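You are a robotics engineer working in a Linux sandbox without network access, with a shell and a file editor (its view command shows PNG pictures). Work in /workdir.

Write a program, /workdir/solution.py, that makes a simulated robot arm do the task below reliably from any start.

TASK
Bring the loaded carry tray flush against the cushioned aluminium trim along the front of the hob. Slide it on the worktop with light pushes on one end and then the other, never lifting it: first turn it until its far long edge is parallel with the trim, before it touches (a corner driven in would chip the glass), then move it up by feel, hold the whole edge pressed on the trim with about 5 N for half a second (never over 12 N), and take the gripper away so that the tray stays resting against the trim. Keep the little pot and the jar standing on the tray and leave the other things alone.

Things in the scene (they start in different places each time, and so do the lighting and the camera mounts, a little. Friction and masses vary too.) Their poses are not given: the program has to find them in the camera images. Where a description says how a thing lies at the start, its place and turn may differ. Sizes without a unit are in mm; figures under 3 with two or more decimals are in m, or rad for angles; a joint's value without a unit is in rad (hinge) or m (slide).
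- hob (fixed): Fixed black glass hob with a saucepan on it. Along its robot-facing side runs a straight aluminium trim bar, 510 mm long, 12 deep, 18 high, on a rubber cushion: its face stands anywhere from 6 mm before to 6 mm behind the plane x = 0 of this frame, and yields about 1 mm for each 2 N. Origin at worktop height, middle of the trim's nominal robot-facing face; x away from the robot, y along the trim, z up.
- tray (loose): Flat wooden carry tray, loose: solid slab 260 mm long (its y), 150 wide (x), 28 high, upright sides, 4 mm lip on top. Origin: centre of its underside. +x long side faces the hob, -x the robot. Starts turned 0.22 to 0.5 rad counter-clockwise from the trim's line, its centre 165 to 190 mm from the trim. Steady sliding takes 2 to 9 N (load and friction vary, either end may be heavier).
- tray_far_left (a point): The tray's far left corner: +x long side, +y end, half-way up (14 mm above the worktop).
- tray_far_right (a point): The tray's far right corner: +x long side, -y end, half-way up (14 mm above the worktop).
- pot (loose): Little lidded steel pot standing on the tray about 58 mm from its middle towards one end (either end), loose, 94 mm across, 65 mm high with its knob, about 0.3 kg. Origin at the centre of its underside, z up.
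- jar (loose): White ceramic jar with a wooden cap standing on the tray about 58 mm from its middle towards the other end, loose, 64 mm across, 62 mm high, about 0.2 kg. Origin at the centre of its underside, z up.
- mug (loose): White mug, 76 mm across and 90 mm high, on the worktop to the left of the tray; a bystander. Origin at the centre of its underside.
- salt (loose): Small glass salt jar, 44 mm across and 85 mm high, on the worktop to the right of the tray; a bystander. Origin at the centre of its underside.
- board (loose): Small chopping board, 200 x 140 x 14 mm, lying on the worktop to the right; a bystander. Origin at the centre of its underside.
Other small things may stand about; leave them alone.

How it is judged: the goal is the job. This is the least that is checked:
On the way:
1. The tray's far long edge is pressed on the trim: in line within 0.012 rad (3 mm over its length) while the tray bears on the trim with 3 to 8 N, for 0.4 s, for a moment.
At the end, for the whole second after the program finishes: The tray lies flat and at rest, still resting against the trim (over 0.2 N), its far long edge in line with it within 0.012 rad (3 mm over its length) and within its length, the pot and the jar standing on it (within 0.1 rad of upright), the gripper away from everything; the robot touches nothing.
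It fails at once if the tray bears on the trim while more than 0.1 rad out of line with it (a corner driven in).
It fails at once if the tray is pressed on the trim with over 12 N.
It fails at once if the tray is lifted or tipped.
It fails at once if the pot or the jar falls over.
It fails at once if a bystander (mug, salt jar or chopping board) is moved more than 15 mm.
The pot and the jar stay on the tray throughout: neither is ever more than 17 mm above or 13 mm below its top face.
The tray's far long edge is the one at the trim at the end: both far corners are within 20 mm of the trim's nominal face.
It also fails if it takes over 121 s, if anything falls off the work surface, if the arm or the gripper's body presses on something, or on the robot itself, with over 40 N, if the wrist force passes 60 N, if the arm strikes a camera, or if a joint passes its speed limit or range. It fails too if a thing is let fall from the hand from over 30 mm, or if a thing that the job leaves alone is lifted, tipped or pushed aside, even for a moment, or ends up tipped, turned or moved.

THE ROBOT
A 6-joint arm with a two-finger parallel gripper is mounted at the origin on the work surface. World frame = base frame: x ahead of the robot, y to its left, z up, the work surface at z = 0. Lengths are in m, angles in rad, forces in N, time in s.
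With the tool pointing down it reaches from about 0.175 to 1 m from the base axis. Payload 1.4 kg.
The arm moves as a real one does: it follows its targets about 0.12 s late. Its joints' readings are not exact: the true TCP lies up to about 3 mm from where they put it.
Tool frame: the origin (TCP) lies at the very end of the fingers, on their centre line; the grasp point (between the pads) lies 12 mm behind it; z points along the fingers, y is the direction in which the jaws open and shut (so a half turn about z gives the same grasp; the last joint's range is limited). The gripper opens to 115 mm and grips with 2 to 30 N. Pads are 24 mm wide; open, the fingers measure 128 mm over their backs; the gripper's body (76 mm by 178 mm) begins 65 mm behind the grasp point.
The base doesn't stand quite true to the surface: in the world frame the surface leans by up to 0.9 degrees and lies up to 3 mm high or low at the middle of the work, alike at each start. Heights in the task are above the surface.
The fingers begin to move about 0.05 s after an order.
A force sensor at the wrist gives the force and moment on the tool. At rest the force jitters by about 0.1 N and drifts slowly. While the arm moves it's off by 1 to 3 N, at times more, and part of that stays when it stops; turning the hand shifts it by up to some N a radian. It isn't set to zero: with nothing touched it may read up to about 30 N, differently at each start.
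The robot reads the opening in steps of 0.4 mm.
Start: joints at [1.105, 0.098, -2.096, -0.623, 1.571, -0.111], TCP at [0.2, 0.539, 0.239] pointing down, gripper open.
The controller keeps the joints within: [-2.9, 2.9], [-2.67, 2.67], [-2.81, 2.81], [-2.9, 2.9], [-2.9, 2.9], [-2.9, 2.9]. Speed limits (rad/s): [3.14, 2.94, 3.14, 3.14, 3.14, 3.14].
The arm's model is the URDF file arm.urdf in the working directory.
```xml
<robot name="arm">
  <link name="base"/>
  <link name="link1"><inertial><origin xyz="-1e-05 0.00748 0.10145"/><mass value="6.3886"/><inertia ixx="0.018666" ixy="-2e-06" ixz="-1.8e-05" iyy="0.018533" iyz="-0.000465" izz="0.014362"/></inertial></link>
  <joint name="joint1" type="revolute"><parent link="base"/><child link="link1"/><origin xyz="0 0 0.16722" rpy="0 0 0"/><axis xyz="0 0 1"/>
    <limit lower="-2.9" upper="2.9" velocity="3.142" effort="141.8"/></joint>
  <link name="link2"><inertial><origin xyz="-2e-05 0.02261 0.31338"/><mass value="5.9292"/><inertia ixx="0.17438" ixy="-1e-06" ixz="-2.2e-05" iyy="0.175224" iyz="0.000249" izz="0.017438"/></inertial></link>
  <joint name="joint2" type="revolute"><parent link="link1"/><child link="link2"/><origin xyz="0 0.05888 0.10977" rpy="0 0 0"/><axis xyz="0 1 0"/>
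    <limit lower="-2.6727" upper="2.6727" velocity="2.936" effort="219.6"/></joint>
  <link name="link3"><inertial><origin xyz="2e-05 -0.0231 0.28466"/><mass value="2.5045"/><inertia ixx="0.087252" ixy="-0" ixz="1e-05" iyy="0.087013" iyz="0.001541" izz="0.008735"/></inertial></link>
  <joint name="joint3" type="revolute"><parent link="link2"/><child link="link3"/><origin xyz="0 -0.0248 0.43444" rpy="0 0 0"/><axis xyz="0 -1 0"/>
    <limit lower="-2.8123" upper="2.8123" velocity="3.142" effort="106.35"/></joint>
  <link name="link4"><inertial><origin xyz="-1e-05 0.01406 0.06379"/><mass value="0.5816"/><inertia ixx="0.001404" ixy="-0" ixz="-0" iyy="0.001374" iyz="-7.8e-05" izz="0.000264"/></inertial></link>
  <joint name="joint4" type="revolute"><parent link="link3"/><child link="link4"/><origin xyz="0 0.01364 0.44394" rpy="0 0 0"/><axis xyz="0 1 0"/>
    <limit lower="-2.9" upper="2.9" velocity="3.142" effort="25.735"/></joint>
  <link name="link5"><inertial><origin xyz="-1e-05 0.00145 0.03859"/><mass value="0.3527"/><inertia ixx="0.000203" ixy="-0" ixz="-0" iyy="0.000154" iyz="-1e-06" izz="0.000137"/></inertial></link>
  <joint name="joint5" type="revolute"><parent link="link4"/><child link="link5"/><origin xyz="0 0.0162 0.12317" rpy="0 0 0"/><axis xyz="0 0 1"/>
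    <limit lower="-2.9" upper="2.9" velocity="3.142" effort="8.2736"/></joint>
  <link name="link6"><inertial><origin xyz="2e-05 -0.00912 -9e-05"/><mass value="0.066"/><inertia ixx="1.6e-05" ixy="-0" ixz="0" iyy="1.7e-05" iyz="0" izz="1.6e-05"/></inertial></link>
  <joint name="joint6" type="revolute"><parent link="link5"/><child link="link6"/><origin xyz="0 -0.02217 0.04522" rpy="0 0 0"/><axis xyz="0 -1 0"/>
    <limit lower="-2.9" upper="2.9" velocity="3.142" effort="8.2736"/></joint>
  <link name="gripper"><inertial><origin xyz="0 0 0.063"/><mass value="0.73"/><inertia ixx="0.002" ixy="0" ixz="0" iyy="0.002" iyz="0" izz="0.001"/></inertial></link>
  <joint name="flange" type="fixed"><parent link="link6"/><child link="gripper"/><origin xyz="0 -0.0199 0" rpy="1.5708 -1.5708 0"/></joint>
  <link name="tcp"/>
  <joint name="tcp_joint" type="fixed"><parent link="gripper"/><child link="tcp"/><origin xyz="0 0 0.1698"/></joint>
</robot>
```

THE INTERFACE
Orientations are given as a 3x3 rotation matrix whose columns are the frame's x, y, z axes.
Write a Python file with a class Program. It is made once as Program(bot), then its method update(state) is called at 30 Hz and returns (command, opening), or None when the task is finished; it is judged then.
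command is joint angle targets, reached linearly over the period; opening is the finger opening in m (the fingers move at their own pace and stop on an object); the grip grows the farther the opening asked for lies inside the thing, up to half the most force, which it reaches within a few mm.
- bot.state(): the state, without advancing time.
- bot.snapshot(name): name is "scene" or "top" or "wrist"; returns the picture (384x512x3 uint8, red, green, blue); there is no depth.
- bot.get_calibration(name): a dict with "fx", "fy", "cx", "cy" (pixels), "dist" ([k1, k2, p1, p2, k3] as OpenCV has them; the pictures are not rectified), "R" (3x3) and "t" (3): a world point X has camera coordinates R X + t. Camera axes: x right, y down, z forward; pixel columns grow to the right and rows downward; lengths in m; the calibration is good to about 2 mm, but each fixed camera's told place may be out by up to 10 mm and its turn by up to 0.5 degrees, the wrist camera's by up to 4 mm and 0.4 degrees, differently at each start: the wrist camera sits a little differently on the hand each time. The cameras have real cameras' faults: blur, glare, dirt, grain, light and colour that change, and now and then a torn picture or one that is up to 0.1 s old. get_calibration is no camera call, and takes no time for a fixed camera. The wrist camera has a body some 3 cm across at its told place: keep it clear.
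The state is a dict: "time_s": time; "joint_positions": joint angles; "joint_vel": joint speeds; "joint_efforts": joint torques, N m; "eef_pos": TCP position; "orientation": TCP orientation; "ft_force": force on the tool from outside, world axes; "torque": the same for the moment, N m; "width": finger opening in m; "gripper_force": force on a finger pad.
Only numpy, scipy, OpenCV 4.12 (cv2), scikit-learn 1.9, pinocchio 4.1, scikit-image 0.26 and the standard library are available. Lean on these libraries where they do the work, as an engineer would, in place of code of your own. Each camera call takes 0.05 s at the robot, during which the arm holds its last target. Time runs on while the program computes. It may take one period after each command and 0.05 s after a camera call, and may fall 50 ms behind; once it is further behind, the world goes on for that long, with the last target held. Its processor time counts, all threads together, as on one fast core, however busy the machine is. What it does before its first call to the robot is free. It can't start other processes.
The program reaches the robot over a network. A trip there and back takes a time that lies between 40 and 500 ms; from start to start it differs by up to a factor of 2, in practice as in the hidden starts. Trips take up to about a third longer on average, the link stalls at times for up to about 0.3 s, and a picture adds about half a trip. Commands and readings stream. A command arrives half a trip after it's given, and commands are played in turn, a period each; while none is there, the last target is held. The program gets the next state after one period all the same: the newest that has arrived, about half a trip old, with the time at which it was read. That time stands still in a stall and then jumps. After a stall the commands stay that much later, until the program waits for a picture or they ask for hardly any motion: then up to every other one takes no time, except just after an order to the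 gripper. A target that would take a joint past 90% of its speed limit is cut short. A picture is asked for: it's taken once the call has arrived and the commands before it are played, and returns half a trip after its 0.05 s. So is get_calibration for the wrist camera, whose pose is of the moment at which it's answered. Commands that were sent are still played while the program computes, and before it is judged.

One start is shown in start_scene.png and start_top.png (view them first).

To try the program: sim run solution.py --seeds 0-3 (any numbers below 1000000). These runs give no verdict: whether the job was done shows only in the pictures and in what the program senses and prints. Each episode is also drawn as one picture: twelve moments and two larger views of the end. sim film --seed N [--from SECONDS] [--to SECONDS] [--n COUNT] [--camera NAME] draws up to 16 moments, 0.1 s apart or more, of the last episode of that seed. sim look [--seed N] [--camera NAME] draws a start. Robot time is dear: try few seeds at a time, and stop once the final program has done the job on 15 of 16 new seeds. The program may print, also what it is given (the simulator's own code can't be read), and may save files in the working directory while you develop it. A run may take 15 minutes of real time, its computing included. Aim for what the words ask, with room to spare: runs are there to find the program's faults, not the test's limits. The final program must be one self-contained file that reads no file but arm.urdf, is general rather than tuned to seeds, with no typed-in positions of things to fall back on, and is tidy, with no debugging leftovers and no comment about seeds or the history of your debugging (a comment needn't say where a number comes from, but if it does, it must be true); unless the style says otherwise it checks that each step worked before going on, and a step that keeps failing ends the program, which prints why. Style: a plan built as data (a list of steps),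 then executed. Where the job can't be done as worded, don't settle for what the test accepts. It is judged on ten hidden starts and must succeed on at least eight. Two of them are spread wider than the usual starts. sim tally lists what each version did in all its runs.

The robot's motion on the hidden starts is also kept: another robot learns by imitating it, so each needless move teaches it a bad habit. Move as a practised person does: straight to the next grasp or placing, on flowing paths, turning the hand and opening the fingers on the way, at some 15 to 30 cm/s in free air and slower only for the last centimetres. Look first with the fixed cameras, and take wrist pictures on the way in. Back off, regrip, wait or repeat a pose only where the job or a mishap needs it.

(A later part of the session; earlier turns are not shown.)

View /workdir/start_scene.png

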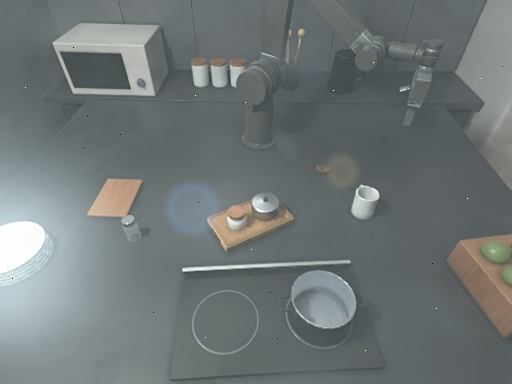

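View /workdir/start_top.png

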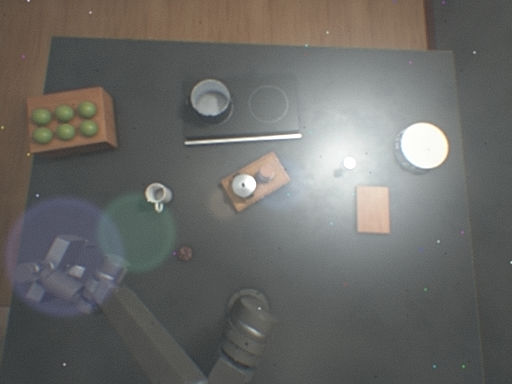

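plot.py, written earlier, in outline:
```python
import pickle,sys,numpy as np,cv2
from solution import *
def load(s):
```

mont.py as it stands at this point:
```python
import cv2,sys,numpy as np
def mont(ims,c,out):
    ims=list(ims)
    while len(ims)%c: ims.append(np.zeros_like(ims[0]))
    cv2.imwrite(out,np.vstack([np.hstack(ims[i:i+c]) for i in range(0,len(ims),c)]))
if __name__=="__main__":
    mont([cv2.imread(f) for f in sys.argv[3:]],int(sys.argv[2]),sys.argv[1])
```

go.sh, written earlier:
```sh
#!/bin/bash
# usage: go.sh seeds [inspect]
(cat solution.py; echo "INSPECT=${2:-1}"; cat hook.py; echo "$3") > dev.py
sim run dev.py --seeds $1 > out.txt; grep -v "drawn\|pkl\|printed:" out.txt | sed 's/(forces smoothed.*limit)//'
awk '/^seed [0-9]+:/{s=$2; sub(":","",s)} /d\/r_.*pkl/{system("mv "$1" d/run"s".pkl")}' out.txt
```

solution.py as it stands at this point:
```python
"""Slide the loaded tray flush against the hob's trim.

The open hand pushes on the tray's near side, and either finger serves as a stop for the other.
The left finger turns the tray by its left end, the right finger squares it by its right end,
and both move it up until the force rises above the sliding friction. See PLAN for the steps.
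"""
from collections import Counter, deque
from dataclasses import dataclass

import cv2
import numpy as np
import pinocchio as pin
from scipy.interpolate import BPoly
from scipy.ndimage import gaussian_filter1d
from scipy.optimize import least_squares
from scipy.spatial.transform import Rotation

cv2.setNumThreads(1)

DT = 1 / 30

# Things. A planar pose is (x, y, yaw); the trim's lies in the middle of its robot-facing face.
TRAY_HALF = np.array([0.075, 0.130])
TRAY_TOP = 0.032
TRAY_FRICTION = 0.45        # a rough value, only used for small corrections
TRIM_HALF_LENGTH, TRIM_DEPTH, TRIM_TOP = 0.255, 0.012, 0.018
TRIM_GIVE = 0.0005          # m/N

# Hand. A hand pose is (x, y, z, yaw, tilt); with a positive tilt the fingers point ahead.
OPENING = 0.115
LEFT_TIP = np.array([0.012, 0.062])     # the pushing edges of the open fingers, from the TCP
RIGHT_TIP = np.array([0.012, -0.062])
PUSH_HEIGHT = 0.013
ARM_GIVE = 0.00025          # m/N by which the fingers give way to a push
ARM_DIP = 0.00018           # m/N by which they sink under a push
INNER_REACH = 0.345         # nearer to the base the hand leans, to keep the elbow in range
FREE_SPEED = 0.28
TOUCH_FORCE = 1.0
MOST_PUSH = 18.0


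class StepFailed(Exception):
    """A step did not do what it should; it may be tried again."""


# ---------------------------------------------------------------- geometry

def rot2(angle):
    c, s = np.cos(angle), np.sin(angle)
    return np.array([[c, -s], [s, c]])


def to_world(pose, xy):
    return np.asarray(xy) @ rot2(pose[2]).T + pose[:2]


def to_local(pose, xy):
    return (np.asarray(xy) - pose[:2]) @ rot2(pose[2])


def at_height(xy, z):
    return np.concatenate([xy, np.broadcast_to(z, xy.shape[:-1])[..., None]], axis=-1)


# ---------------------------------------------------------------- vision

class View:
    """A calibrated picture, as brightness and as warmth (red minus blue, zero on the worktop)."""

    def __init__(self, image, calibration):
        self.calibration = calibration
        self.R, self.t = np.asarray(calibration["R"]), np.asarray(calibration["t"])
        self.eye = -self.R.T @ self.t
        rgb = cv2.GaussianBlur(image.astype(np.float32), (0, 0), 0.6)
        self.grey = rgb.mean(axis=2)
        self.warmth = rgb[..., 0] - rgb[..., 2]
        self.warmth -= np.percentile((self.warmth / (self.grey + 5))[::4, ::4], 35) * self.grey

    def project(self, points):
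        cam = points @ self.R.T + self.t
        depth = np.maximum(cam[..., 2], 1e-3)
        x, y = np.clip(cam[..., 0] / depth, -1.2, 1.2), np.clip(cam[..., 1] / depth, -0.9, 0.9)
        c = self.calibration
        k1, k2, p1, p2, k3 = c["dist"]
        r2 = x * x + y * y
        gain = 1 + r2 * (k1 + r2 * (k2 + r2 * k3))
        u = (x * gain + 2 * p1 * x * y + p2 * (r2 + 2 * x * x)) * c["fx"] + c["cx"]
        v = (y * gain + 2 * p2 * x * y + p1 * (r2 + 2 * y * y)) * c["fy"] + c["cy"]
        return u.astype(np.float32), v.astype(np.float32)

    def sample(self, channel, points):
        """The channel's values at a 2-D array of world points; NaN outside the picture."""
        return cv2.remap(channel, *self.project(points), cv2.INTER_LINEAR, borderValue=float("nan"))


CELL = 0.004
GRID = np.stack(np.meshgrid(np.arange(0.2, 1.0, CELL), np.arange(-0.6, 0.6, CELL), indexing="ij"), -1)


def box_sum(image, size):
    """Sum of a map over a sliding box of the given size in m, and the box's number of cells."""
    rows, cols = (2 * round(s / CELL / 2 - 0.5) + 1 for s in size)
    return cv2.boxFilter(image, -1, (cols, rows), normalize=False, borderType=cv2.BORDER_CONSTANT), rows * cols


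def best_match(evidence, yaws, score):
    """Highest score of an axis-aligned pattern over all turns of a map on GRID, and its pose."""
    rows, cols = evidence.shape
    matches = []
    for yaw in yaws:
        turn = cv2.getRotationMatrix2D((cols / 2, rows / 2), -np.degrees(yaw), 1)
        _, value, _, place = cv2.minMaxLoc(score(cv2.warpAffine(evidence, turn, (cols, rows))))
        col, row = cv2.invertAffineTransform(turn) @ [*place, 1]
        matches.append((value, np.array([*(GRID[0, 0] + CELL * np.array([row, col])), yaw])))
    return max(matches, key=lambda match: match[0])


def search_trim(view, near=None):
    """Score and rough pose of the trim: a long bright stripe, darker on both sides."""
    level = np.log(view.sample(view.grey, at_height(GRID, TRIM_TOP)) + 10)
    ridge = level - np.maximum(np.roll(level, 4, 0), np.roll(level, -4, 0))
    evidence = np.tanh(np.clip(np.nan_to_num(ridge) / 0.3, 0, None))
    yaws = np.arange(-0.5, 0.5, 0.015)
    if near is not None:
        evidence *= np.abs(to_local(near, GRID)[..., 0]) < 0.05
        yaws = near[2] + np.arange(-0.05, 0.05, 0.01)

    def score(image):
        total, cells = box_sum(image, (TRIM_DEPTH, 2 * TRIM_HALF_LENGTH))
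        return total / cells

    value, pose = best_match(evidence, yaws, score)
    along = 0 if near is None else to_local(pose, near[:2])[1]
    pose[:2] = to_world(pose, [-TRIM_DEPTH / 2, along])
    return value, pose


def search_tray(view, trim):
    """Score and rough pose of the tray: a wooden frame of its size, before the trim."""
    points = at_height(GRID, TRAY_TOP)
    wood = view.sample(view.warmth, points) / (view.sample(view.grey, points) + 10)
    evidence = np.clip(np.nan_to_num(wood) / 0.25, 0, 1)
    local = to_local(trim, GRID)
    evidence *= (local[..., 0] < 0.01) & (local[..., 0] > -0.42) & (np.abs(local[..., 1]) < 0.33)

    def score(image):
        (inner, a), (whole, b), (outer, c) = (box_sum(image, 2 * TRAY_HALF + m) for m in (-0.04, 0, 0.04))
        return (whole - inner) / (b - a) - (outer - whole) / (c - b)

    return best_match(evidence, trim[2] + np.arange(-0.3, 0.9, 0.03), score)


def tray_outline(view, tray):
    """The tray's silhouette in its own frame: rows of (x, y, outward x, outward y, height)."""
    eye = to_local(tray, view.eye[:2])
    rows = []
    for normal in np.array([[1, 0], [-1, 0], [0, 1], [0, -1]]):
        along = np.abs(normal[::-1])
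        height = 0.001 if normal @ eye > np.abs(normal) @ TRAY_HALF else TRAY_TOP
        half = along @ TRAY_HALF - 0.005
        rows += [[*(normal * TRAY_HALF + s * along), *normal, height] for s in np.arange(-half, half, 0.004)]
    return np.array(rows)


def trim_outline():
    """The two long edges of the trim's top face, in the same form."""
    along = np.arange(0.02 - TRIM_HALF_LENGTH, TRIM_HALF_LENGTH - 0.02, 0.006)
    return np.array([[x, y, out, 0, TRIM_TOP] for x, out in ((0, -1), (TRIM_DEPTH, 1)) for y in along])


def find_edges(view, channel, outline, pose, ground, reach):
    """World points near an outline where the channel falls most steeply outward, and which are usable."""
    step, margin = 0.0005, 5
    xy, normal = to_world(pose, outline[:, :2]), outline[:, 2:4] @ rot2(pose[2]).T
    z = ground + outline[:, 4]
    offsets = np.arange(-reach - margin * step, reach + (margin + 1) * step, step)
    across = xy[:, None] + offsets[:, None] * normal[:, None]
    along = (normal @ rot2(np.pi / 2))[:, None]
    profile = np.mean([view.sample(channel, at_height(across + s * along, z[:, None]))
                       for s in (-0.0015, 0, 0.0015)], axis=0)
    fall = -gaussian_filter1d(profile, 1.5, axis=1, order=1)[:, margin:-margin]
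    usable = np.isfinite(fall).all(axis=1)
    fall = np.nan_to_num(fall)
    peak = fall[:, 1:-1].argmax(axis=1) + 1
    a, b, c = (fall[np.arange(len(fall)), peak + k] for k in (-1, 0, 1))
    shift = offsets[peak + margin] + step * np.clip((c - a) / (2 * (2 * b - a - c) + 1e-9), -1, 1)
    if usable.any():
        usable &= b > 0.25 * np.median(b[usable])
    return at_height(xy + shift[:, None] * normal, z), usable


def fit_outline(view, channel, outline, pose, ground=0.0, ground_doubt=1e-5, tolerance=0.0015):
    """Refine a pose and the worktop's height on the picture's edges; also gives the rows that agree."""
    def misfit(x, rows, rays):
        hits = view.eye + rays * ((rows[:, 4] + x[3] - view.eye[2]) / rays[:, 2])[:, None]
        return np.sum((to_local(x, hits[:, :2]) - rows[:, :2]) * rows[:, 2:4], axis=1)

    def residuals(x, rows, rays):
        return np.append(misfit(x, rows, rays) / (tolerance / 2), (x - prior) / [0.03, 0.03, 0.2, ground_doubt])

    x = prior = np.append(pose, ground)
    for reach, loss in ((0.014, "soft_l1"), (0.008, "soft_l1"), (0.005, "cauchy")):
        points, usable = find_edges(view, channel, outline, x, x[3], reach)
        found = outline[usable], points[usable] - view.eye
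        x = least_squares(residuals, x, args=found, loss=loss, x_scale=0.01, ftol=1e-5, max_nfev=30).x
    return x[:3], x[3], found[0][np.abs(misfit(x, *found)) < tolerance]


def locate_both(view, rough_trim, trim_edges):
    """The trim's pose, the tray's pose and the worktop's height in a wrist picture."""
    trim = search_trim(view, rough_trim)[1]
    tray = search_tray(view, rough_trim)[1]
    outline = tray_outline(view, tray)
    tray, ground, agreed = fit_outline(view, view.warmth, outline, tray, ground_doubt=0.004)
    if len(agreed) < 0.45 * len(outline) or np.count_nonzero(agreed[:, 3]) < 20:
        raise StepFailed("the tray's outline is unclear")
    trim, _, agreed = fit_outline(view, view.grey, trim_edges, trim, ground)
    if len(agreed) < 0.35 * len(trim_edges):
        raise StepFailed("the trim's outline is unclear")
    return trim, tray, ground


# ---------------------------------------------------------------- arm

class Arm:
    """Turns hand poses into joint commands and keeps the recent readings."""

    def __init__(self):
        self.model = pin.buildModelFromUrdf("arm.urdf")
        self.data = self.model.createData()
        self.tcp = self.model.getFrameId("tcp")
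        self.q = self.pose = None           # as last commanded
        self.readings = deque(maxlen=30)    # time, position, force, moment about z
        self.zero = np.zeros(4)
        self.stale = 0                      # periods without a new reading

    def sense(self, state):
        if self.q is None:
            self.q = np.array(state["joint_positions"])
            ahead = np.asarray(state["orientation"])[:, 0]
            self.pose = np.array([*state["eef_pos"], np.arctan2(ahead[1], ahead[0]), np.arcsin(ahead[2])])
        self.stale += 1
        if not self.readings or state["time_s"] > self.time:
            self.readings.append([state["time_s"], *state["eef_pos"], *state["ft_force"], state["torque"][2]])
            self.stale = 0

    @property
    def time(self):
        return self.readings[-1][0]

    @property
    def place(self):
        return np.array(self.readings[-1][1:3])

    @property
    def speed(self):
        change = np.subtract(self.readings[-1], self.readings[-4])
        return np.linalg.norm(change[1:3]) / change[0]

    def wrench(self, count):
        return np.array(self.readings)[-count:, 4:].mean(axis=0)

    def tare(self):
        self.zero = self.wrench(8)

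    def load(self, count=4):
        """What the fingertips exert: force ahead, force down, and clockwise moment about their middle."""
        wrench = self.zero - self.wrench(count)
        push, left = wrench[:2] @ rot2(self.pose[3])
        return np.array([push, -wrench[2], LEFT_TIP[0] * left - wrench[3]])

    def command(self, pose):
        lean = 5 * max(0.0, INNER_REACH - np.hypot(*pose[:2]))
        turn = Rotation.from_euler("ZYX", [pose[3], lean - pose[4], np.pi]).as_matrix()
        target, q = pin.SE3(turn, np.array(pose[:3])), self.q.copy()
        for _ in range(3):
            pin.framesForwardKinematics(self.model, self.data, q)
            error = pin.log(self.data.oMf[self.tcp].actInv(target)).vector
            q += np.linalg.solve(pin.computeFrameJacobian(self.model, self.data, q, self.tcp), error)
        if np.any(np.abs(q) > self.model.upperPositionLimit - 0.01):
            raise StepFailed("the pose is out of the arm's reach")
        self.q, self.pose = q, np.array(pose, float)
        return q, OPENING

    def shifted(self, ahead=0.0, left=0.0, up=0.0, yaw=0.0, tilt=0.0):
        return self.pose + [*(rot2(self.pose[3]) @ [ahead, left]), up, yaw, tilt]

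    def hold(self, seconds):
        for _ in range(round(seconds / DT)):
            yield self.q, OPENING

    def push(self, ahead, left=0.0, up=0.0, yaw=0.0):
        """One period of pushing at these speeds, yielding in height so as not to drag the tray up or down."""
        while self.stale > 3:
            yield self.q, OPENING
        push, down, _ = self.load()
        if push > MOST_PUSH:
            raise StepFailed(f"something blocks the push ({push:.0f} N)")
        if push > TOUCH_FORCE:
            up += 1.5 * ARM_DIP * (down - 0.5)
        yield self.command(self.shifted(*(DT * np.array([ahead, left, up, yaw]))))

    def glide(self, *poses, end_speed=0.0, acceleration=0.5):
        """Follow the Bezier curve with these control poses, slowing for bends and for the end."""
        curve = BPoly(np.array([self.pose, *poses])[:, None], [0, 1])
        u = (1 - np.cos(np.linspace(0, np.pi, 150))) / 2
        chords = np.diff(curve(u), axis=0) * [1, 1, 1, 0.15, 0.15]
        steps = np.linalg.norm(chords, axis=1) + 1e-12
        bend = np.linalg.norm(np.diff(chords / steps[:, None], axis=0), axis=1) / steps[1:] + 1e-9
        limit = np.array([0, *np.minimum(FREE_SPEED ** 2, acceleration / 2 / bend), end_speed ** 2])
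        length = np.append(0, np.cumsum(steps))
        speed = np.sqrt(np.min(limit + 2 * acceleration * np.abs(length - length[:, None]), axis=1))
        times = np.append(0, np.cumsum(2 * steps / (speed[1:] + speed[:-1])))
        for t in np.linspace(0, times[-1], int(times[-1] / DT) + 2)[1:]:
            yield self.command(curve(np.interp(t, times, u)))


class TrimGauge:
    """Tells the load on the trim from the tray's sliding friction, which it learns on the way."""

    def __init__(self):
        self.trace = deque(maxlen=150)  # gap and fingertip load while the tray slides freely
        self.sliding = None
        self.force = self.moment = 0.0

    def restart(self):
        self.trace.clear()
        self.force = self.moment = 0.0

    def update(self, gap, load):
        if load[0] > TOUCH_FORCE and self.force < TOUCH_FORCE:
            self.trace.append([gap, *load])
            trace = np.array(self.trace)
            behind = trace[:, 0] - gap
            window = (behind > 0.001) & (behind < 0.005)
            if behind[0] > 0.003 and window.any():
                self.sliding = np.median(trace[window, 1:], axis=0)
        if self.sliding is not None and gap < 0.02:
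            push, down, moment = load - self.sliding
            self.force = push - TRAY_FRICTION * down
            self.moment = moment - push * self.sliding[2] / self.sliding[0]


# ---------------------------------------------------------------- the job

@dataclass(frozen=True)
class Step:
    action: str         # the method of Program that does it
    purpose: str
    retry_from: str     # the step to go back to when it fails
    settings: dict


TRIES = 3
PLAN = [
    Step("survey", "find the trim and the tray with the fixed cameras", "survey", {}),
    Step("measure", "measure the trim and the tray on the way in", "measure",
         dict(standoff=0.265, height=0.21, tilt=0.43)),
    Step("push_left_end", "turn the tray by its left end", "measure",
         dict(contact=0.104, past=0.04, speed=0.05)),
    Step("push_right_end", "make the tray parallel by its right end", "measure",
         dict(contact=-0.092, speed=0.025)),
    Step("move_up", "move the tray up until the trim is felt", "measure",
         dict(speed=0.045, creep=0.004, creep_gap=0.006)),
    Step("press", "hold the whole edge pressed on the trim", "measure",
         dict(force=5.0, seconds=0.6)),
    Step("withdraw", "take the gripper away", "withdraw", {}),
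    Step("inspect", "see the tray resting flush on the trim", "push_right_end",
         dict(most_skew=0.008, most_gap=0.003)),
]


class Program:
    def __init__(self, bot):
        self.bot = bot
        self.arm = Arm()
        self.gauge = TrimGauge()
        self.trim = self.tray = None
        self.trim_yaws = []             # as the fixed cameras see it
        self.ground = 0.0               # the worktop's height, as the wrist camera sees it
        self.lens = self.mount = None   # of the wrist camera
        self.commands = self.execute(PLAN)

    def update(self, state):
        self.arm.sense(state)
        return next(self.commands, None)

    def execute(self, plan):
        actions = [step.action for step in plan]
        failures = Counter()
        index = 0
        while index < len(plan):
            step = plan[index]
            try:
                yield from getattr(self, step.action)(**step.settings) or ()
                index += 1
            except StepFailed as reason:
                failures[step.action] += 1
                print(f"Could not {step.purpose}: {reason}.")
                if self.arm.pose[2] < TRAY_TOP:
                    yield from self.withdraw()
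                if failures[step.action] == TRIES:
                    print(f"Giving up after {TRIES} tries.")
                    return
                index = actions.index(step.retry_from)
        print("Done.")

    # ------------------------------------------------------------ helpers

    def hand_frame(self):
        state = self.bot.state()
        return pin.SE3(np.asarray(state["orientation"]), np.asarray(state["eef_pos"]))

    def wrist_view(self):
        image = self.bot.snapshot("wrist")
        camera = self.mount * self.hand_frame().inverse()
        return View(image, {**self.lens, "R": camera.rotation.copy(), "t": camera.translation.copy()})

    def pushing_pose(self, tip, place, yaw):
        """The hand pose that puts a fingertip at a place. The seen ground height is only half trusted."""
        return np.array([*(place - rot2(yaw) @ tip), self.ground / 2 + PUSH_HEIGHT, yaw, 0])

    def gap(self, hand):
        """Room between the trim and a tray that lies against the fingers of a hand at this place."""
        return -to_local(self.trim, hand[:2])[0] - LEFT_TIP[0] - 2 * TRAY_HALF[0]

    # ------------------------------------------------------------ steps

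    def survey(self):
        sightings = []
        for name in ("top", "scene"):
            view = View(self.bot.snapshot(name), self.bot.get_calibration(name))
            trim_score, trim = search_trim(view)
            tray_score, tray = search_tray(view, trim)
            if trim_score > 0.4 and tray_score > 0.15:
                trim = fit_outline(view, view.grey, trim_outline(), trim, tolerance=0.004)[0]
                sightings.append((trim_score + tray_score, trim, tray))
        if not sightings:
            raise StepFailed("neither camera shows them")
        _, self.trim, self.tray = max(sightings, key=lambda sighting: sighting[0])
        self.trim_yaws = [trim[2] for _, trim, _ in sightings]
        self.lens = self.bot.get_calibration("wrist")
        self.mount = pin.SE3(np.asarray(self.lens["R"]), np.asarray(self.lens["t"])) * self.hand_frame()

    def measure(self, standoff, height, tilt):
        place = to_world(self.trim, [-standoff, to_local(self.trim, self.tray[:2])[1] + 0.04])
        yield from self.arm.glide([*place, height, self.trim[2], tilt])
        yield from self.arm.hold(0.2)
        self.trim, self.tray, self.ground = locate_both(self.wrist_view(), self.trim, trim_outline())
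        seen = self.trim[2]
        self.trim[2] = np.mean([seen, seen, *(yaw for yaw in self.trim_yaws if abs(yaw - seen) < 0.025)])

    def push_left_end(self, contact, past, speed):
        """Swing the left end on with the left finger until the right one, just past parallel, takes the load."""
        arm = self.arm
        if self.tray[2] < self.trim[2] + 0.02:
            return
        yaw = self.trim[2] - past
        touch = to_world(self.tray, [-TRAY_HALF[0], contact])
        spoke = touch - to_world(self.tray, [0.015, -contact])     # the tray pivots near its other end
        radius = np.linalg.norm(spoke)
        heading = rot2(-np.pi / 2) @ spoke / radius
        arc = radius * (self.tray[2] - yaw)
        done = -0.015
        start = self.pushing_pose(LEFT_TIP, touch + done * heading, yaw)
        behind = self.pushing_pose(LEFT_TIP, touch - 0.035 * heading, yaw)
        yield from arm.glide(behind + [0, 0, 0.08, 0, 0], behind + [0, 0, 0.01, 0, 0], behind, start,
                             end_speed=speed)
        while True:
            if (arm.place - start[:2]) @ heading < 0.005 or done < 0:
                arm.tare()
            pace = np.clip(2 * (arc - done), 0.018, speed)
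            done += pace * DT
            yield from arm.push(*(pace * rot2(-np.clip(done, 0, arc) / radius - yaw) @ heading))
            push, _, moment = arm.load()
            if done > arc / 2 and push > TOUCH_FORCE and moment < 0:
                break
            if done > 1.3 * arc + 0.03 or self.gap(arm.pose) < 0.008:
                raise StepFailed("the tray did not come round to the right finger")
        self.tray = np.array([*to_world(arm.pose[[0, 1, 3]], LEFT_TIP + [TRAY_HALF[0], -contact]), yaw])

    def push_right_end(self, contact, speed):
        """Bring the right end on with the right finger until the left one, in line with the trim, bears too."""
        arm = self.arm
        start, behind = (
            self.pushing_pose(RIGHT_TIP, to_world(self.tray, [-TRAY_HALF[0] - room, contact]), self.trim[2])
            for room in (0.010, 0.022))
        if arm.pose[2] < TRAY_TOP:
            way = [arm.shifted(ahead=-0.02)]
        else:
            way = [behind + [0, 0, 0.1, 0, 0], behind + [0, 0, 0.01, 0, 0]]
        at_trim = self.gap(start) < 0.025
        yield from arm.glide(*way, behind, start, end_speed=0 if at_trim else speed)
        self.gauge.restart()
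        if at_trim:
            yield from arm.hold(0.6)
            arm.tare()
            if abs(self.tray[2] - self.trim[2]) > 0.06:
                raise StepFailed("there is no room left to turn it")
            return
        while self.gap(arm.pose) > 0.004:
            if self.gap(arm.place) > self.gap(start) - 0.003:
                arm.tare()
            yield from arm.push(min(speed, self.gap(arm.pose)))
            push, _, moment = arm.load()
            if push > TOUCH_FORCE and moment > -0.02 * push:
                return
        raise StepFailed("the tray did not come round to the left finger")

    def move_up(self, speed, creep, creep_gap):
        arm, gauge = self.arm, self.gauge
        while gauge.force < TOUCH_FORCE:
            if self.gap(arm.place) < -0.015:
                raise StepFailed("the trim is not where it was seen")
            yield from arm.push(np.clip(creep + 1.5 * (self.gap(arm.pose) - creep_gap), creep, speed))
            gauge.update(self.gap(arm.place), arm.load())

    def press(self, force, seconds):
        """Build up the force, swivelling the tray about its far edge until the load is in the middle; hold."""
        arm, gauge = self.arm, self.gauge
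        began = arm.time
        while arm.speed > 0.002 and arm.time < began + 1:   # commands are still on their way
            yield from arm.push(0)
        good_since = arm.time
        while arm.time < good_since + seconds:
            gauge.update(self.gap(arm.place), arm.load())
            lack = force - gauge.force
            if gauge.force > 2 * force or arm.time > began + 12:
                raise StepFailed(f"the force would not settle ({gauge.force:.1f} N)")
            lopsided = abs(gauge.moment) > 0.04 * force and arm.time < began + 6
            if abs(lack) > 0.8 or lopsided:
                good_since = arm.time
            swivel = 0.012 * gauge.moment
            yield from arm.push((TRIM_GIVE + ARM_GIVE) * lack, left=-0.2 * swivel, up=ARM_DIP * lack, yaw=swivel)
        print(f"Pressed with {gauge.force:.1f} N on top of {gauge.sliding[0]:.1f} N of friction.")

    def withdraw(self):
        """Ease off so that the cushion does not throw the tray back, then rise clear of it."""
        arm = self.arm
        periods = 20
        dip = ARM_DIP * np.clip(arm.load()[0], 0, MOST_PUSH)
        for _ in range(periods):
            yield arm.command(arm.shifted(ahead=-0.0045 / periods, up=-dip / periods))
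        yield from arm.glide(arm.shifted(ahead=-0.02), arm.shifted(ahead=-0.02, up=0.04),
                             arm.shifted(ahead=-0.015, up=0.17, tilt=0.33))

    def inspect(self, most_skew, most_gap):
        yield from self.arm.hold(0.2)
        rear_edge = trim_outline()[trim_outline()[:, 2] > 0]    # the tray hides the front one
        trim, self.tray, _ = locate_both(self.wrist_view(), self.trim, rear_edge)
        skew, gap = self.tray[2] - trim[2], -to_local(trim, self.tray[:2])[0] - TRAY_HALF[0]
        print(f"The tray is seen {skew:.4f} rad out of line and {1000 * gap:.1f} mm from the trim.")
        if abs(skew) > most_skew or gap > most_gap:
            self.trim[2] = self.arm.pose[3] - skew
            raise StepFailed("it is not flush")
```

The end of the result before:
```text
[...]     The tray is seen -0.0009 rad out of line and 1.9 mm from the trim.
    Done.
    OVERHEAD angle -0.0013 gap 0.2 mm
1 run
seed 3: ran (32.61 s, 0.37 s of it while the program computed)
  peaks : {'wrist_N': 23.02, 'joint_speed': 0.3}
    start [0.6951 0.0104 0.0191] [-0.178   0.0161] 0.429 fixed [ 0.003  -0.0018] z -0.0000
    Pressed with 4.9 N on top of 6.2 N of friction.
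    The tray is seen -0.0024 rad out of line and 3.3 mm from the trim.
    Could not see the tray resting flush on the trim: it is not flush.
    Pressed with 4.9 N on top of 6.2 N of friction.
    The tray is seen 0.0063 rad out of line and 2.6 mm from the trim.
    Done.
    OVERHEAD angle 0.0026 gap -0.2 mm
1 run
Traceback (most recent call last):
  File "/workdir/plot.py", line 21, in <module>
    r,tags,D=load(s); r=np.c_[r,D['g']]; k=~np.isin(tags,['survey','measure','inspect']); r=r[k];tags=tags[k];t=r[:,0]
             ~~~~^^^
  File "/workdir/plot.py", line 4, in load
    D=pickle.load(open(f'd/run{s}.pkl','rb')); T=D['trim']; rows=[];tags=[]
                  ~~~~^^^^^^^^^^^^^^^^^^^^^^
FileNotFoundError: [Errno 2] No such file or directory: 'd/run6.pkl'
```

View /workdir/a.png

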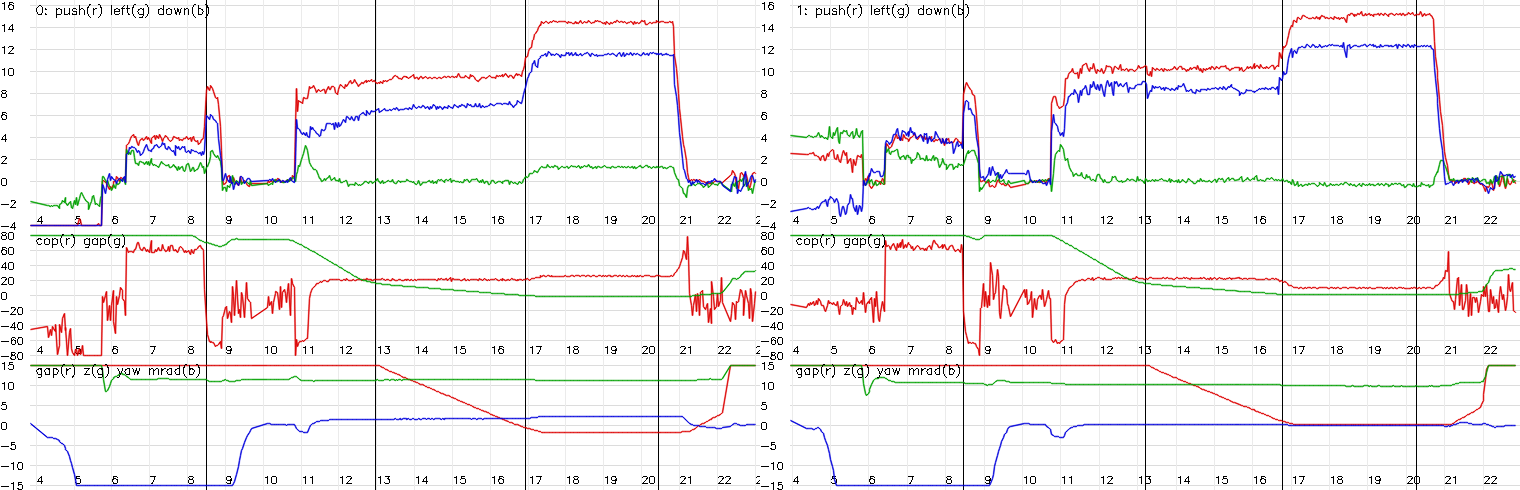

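```bash
cd /workdir; ./go.sh 6 0 "TRIES=1";  python3 plot.py 6 7 2 3
```

View /workdir/a.png

```text
seed 6: ran (30.37 s, 0.22 s of it while the program computed)
  peaks : {'wrist_N': 19.6, 'joint_speed': 0.32}
    start [ 0.6783  0.0425 -0.0212] [-0.1844  0.0191] 0.415 fixed [-0.0031  0.0031] z 0.0002
    Could not hold the whole edge pressed on the trim: the force would not settle (6.3 N).
    Giving up after 1 tries.
1 run
```

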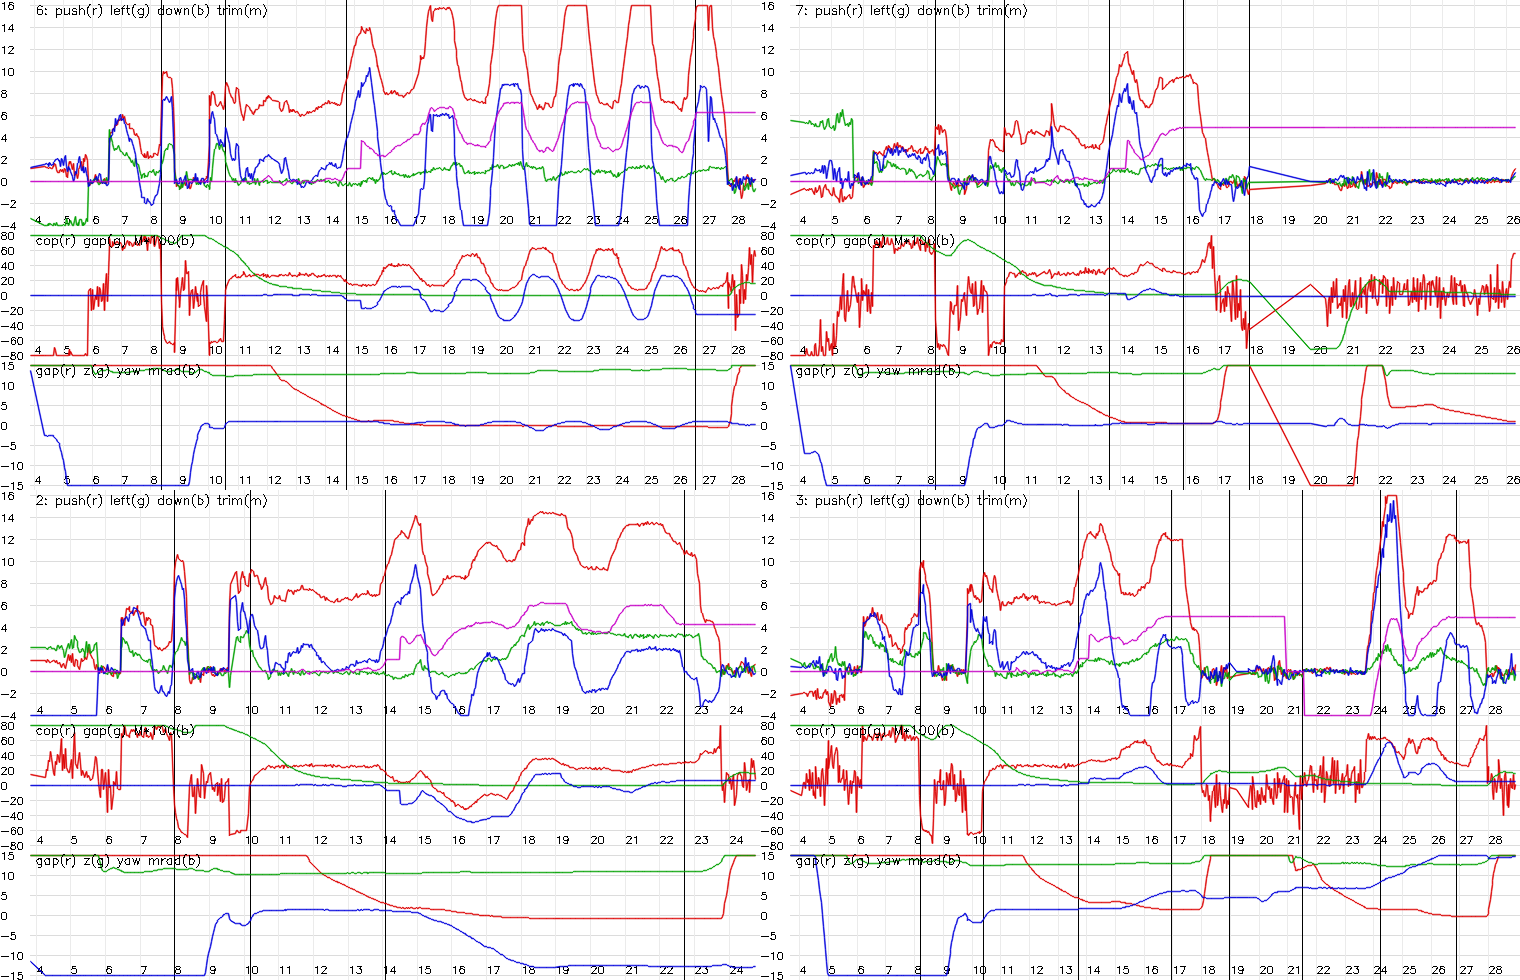

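```bash
cd /workdir; cat > t3.py <<'E'
import solution as S
from plot import *
np.set_printoptions(precision=3,suppress=True,linewidth=200)
for s in (6,7,2,3):
    r,tags,D=load(s); i=np.argmax(tags=='press'); j=i+np.argmax(tags[i:]!='press')
    pre=r[i-45:i-10]; lag=np.mean(pre[:,5]-pre[:,6])
    b=np.median(pre,0)
    print(s,'slide P,D',b[[1,3]],'xlead %.2f zlead %.2f'%(lag,b[8]-b[7]),'end P,D',r[j-5:j,[1,3]].mean(0),'xlead %.2f zlead %.2f'%(r[j-1,5]-r[j-1,6],r[j-1,8]-r[j-1,7]),'cmd after trigger dx %.2f dz %.2f'%(r[i,6]-r[j-1,6],r[j-1,8]-r[i,8]))
    k=np.arange(i-3,j); v=(r[k-2,5]-r[k+2,5])/(r[k+2,0]-r[k-2,0]+1e-9); k=k[v>.4]
    A=np.c_[np.ones(len(k)),-r[k,5],r[k,3]-b[3]]; c,res,*_=np.linalg.lstsq(A,r[k,1]-b[1],rcond=None)
    print('   N/mm %.2f mu %.2f knee %.2f end %.2f rms %.2f'%(c[1],c[2],c[0]/c[1],r[j,5],np.sqrt(res[0]/len(k))))
    for h in (.018,.020,.022):
        S.TRIM_TOP=h; o=trim_outline(); out=[]
        for v in D['views'][3:]:
            trim,tray,g=locate_both(View(*v),D['trim'],o[o[:,2]>0]); out.append([1000*(tray[2]-trim[2]),-1000*(to_local(trim,tray[:2])[0]+.075),1000*g])
        print('   ',h,np.round(out,1).tolist())
from mont import mont
mont([v[0][...,::-1] for s in (7,2) for v in load(s)[2]['views'][2:5]],3,'a.png')
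E
python3 t3.py
```

View /workdir/a.png

```text
6 slide P,D [6.739 1.028] xlead 4.49 zlead 1.59 end P,D [13.821  3.667] xlead 5.52 zlead 3.14 cmd after trigger dx 3.30 dz 2.40
   N/mm 2.09 mu 0.57 knee 2.54 end -0.42 rms 0.38
    0.018 []
    0.02 []
    0.022 []
7 slide P,D [ 3.443 -1.241] xlead 2.35 zlead 0.21 end P,D [9.422 1.203] xlead 2.38 zlead 2.11 cmd after trigger dx 1.98 dz 2.21
   N/mm 1.98 mu 0.41 knee 2.82 end 0.36 rms 0.15
    0.018 [[-2.5, 2.1, -1.5], [1.5, 0.0, -0.6]]
    0.02 [[-2.5, 1.0, -1.5], [1.5, -0.2, -0.6]]
    0.022 [[-2.5, -0.0, -1.5], [1.6, -0.5, -0.6]]
2 slide P,D [6.722 0.579] xlead 4.32 zlead 1.70 end P,D [11.084  0.687] xlead 4.38 zlead 3.90 cmd after trigger dx 3.54 dz 2.36
   N/mm 1.10 mu 0.51 knee 3.93 end -0.80 rms 0.51
    0.018 [[-0.9, 1.9, -3.5], [-1.3, 0.2, -2.3]]
    0.02 [[-0.9, 0.8, -3.5], [-1.3, -0.0, -2.3]]
    0.022 [[-0.9, -0.2, -3.5], [-1.3, -0.3, -2.3]]
3 slide P,D [6.217 0.517] xlead 4.00 zlead 1.53 end P,D [12.023  2.382] xlead 4.65 zlead 3.12 cmd after trigger dx 3.35 dz 1.64
   N/mm 1.28 mu 0.53 knee 5.20 end 1.30 rms 0.21
    0.018 [[-2.4, 3.3, -0.0], [6.3, 2.6, 0.2], [2.6, -0.2, 0.8]]
    0.02 [[-2.4, 2.3, -0.0], [6.3, 1.5, 0.2], [2.6, -0.5, 0.8]]
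    0.022 [[-2.4, 1.2, -0.0], [6.3, 0.5, 0.2], [2.6, -0.8, 0.8]]
```

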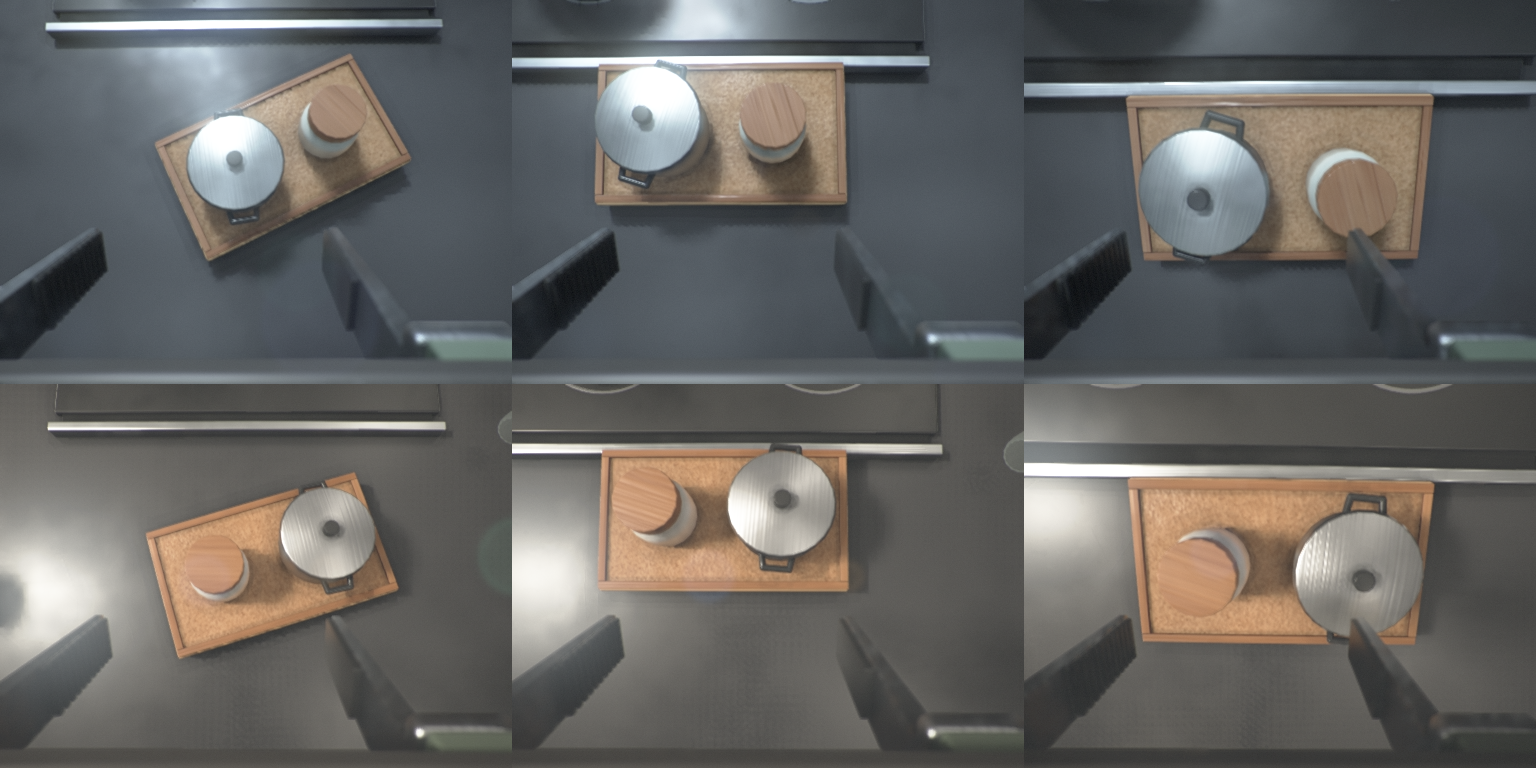

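```bash
cd /workdir; cat > edit.py <<'E'
s=open('solution.py').read()
def rep(a,b):
    global s
    assert s.count(a)==1,(a,s.count(a)); s=s.replace(a,b)
def between(a,b,new):
    global s
    i=s.index(a); j=s.index(b,i); s=s[:i]+new+s[j:]
rep("TRAY_FRICTION = 0.45        # a rough value, only used for small corrections","TRAY_FRICTION = 0.5         # roughly; allows for what the fingers' downward drag adds to the friction")
rep("TRIM_HALF_LENGTH, TRIM_DEPTH, TRIM_TOP = 0.255, 0.012, 0.018","TRIM_HALF_LENGTH, TRIM_DEPTH = 0.255, 0.012\nTRIM_TOP = 0.022            # the bar rides a little above the worktop")
rep("ARM_GIVE = 0.00025","ARM_GIVE = 0.00035"); rep("ARM_DIP = 0.00018","ARM_DIP = 0.00021")
rep("MOST_PUSH = 18.0","MOST_PUSH = 19.0")
rep("        self.stale = 0                      # periods without a new reading\n","        self.stale = 0                      # periods without a new reading\n        self.braced = 0.0                   # the push whose dip has been made up for\n")
between("    def push(self, ahead","    def glide",'''    def push(self, ahead, left=0.0, yaw=0.0):
        """One period of pushing at these speeds, adapting the height so as not to drag the tray up or down."""
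        while self.stale > 3:
            yield self.q, OPENING
        push, down, _ = self.load()
        net = push - TRAY_FRICTION * down
        if net > MOST_PUSH or abs(down) > 1.5 * MOST_PUSH:
            raise StepFailed(f"something is in the way ({push:.0f} N ahead, {down:.0f} N down)")
        more = 0.3 * max(0.0, net - self.braced)
        self.braced += more
        up = ARM_DIP * more
        if push > TOUCH_FORCE:
            up += (0.00006 + 0.002 * ahead) * (down - 0.5) * DT
        yield self.command(self.shifted(ahead * DT, left * DT, up, yaw * DT))

''')
rep('''slowing for bends and for the end."""
''','''slowing for bends and for the end."""
        self.braced = 0.0
''')
between("class TrimGauge","# ---------------------------------------------------------------- the job",'''class TrimGauge:
    """Tells the load on the trim from the tray's sliding friction, which it learns on the way.

    Friction is only known while the tray advances, so the force is only updated as it does.
    """

    def __init__(self):
        self.sliding = None             # fingertip load of the freely sliding tray
        self.restart()

    def restart(self):
        self.trace = deque(maxlen=150)  # gap and fingertip load before the trim is met
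        self.least_gap = np.inf
        self.force = self.moment = 0.0

    def update(self, gap, load):
        advance, self.least_gap = self.least_gap - gap, min(gap, self.least_gap)
        if advance > 0.00005 and load[0] > TOUCH_FORCE > self.force:
            self.trace.append([gap, *load])
            trace = np.array(self.trace)
            behind = trace[:, 0] - gap
            window = (behind > 0.001) & (behind < 0.006)
            if behind[0] > 0.004 and window.any():
                self.sliding = np.median(trace[window, 1:], axis=0)
        if self.sliding is not None and gap < 0.02:
            push, down, moment = load - self.sliding
            self.force += np.clip(advance / 0.00015, 0, 1) * (push - TRAY_FRICTION * down - self.force)
            self.force = max(self.force, push - TRAY_FRICTION * down - 0.3)
            self.moment = moment - push * self.sliding[2] / self.sliding[0]


''')
between("        began = arm.time\n","    def withdraw",'''        began = good_since = arm.time
        coasting = True     # on commands that were under way when the trim was felt
        while arm.time < good_since + seconds:
            gauge.update(self.gap(arm.place), arm.load())
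            if gauge.force > 1.6 * force or arm.time > began + 12:
                raise StepFailed(f"the force came to {gauge.force:.1f} N")
            coasting = coasting and arm.speed > 0.002
            lack = max(0.0, force - gauge.force)
            lopsided = abs(gauge.moment) > 0.04 * force and arm.time < began + 6
            if lack > 0.5 or lopsided:
                good_since = arm.time
            swivel = 0.01 * gauge.moment
            ahead = 0 if coasting else (TRIM_GIVE + ARM_GIVE) * lack
            yield from arm.push(ahead, left=-0.17 * swivel, yaw=swivel)
        print(f"Pressed with {gauge.force:.1f} N on top of {gauge.sliding[0]:.1f} N of friction.")

''')
rep('''        dip = ARM_DIP * np.clip(arm.load()[0], 0, MOST_PUSH)
''','')
rep("up=-dip / periods","up=-ARM_DIP * arm.braced / periods")
rep("most_skew=0.008, most_gap=0.003","most_skew=0.009, most_gap=0.003")
open('solution.py','w').write(s)
E
python3 edit.py; sed -i "s/'inspect'\]/'inspect','retouch']/" plot.py; ./go.sh 4-7 1 "TRIES=1"; python3 plot.py 4 5 6 7
```

View /workdir/a.png

```text
seed 4: ran (23.78 s, 0.34 s of it while the program computed)
  peaks : {'wrist_N': 20.84, 'joint_speed': 0.28}
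    start [ 0.7465 -0.066  -0.0806] [-0.1827  0.0294] 0.470 fixed [-0.0087  0.0015] z -0.0040
    Pressed with 4.6 N on top of 6.8 N of friction.
    The tray is seen 0.0011 rad out of line and 0.3 mm from the trim.
    Done.
    OVERHEAD angle -0.0001 gap 0.2 mm
seed 5: ran (22.63 s, 0.34 s of it while the program computed)
  peaks : {'wrist_N': 18.41, 'joint_speed': 0.26}
    start [ 0.6995  0.1153 -0.0426] [-0.1758 -0.0052] 0.234 fixed [-0.0024  0.0048] z -0.0020
    Pressed with 4.9 N on top of 6.0 N of friction.
    The tray is seen -0.0005 rad out of line and -0.0 mm from the trim.
    Done.
    OVERHEAD angle -0.0001 gap -0.3 mm
seed 6: ran (24.68 s, 0.36 s of it while the program computed)
  peaks : {'wrist_N': 23.1, 'joint_speed': 0.32}
    start [ 0.6752  0.0425 -0.0214] [-0.1812  0.0191] 0.415 fixed [-0.0025  0.0035] z 0.0004
    Pressed with 5.2 N on top of 6.9 N of friction.
    The tray is seen 0.0030 rad out of line and 0.2 mm from the trim.
    Done.
    OVERHEAD angle 0.0041 gap -0.1 mm
seed 7: ran (23.22 s, 0.34 s of it while the program computed)
  peaks : {'wrist_N': 15.17, 'joint_speed': 0.35}
    start [ 0.6609  0.0209 -0.0531] [-0.1665 -0.0381] 0.450 fixed [-0.0035 -0.0061] z -0.0008
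    Pressed with 4.7 N on top of 4.8 N of friction.
    The tray is seen -0.0003 rad out of line and -0.1 mm from the trim.
    Done.
    OVERHEAD angle 0.0015 gap -0.5 mm
4 run
```

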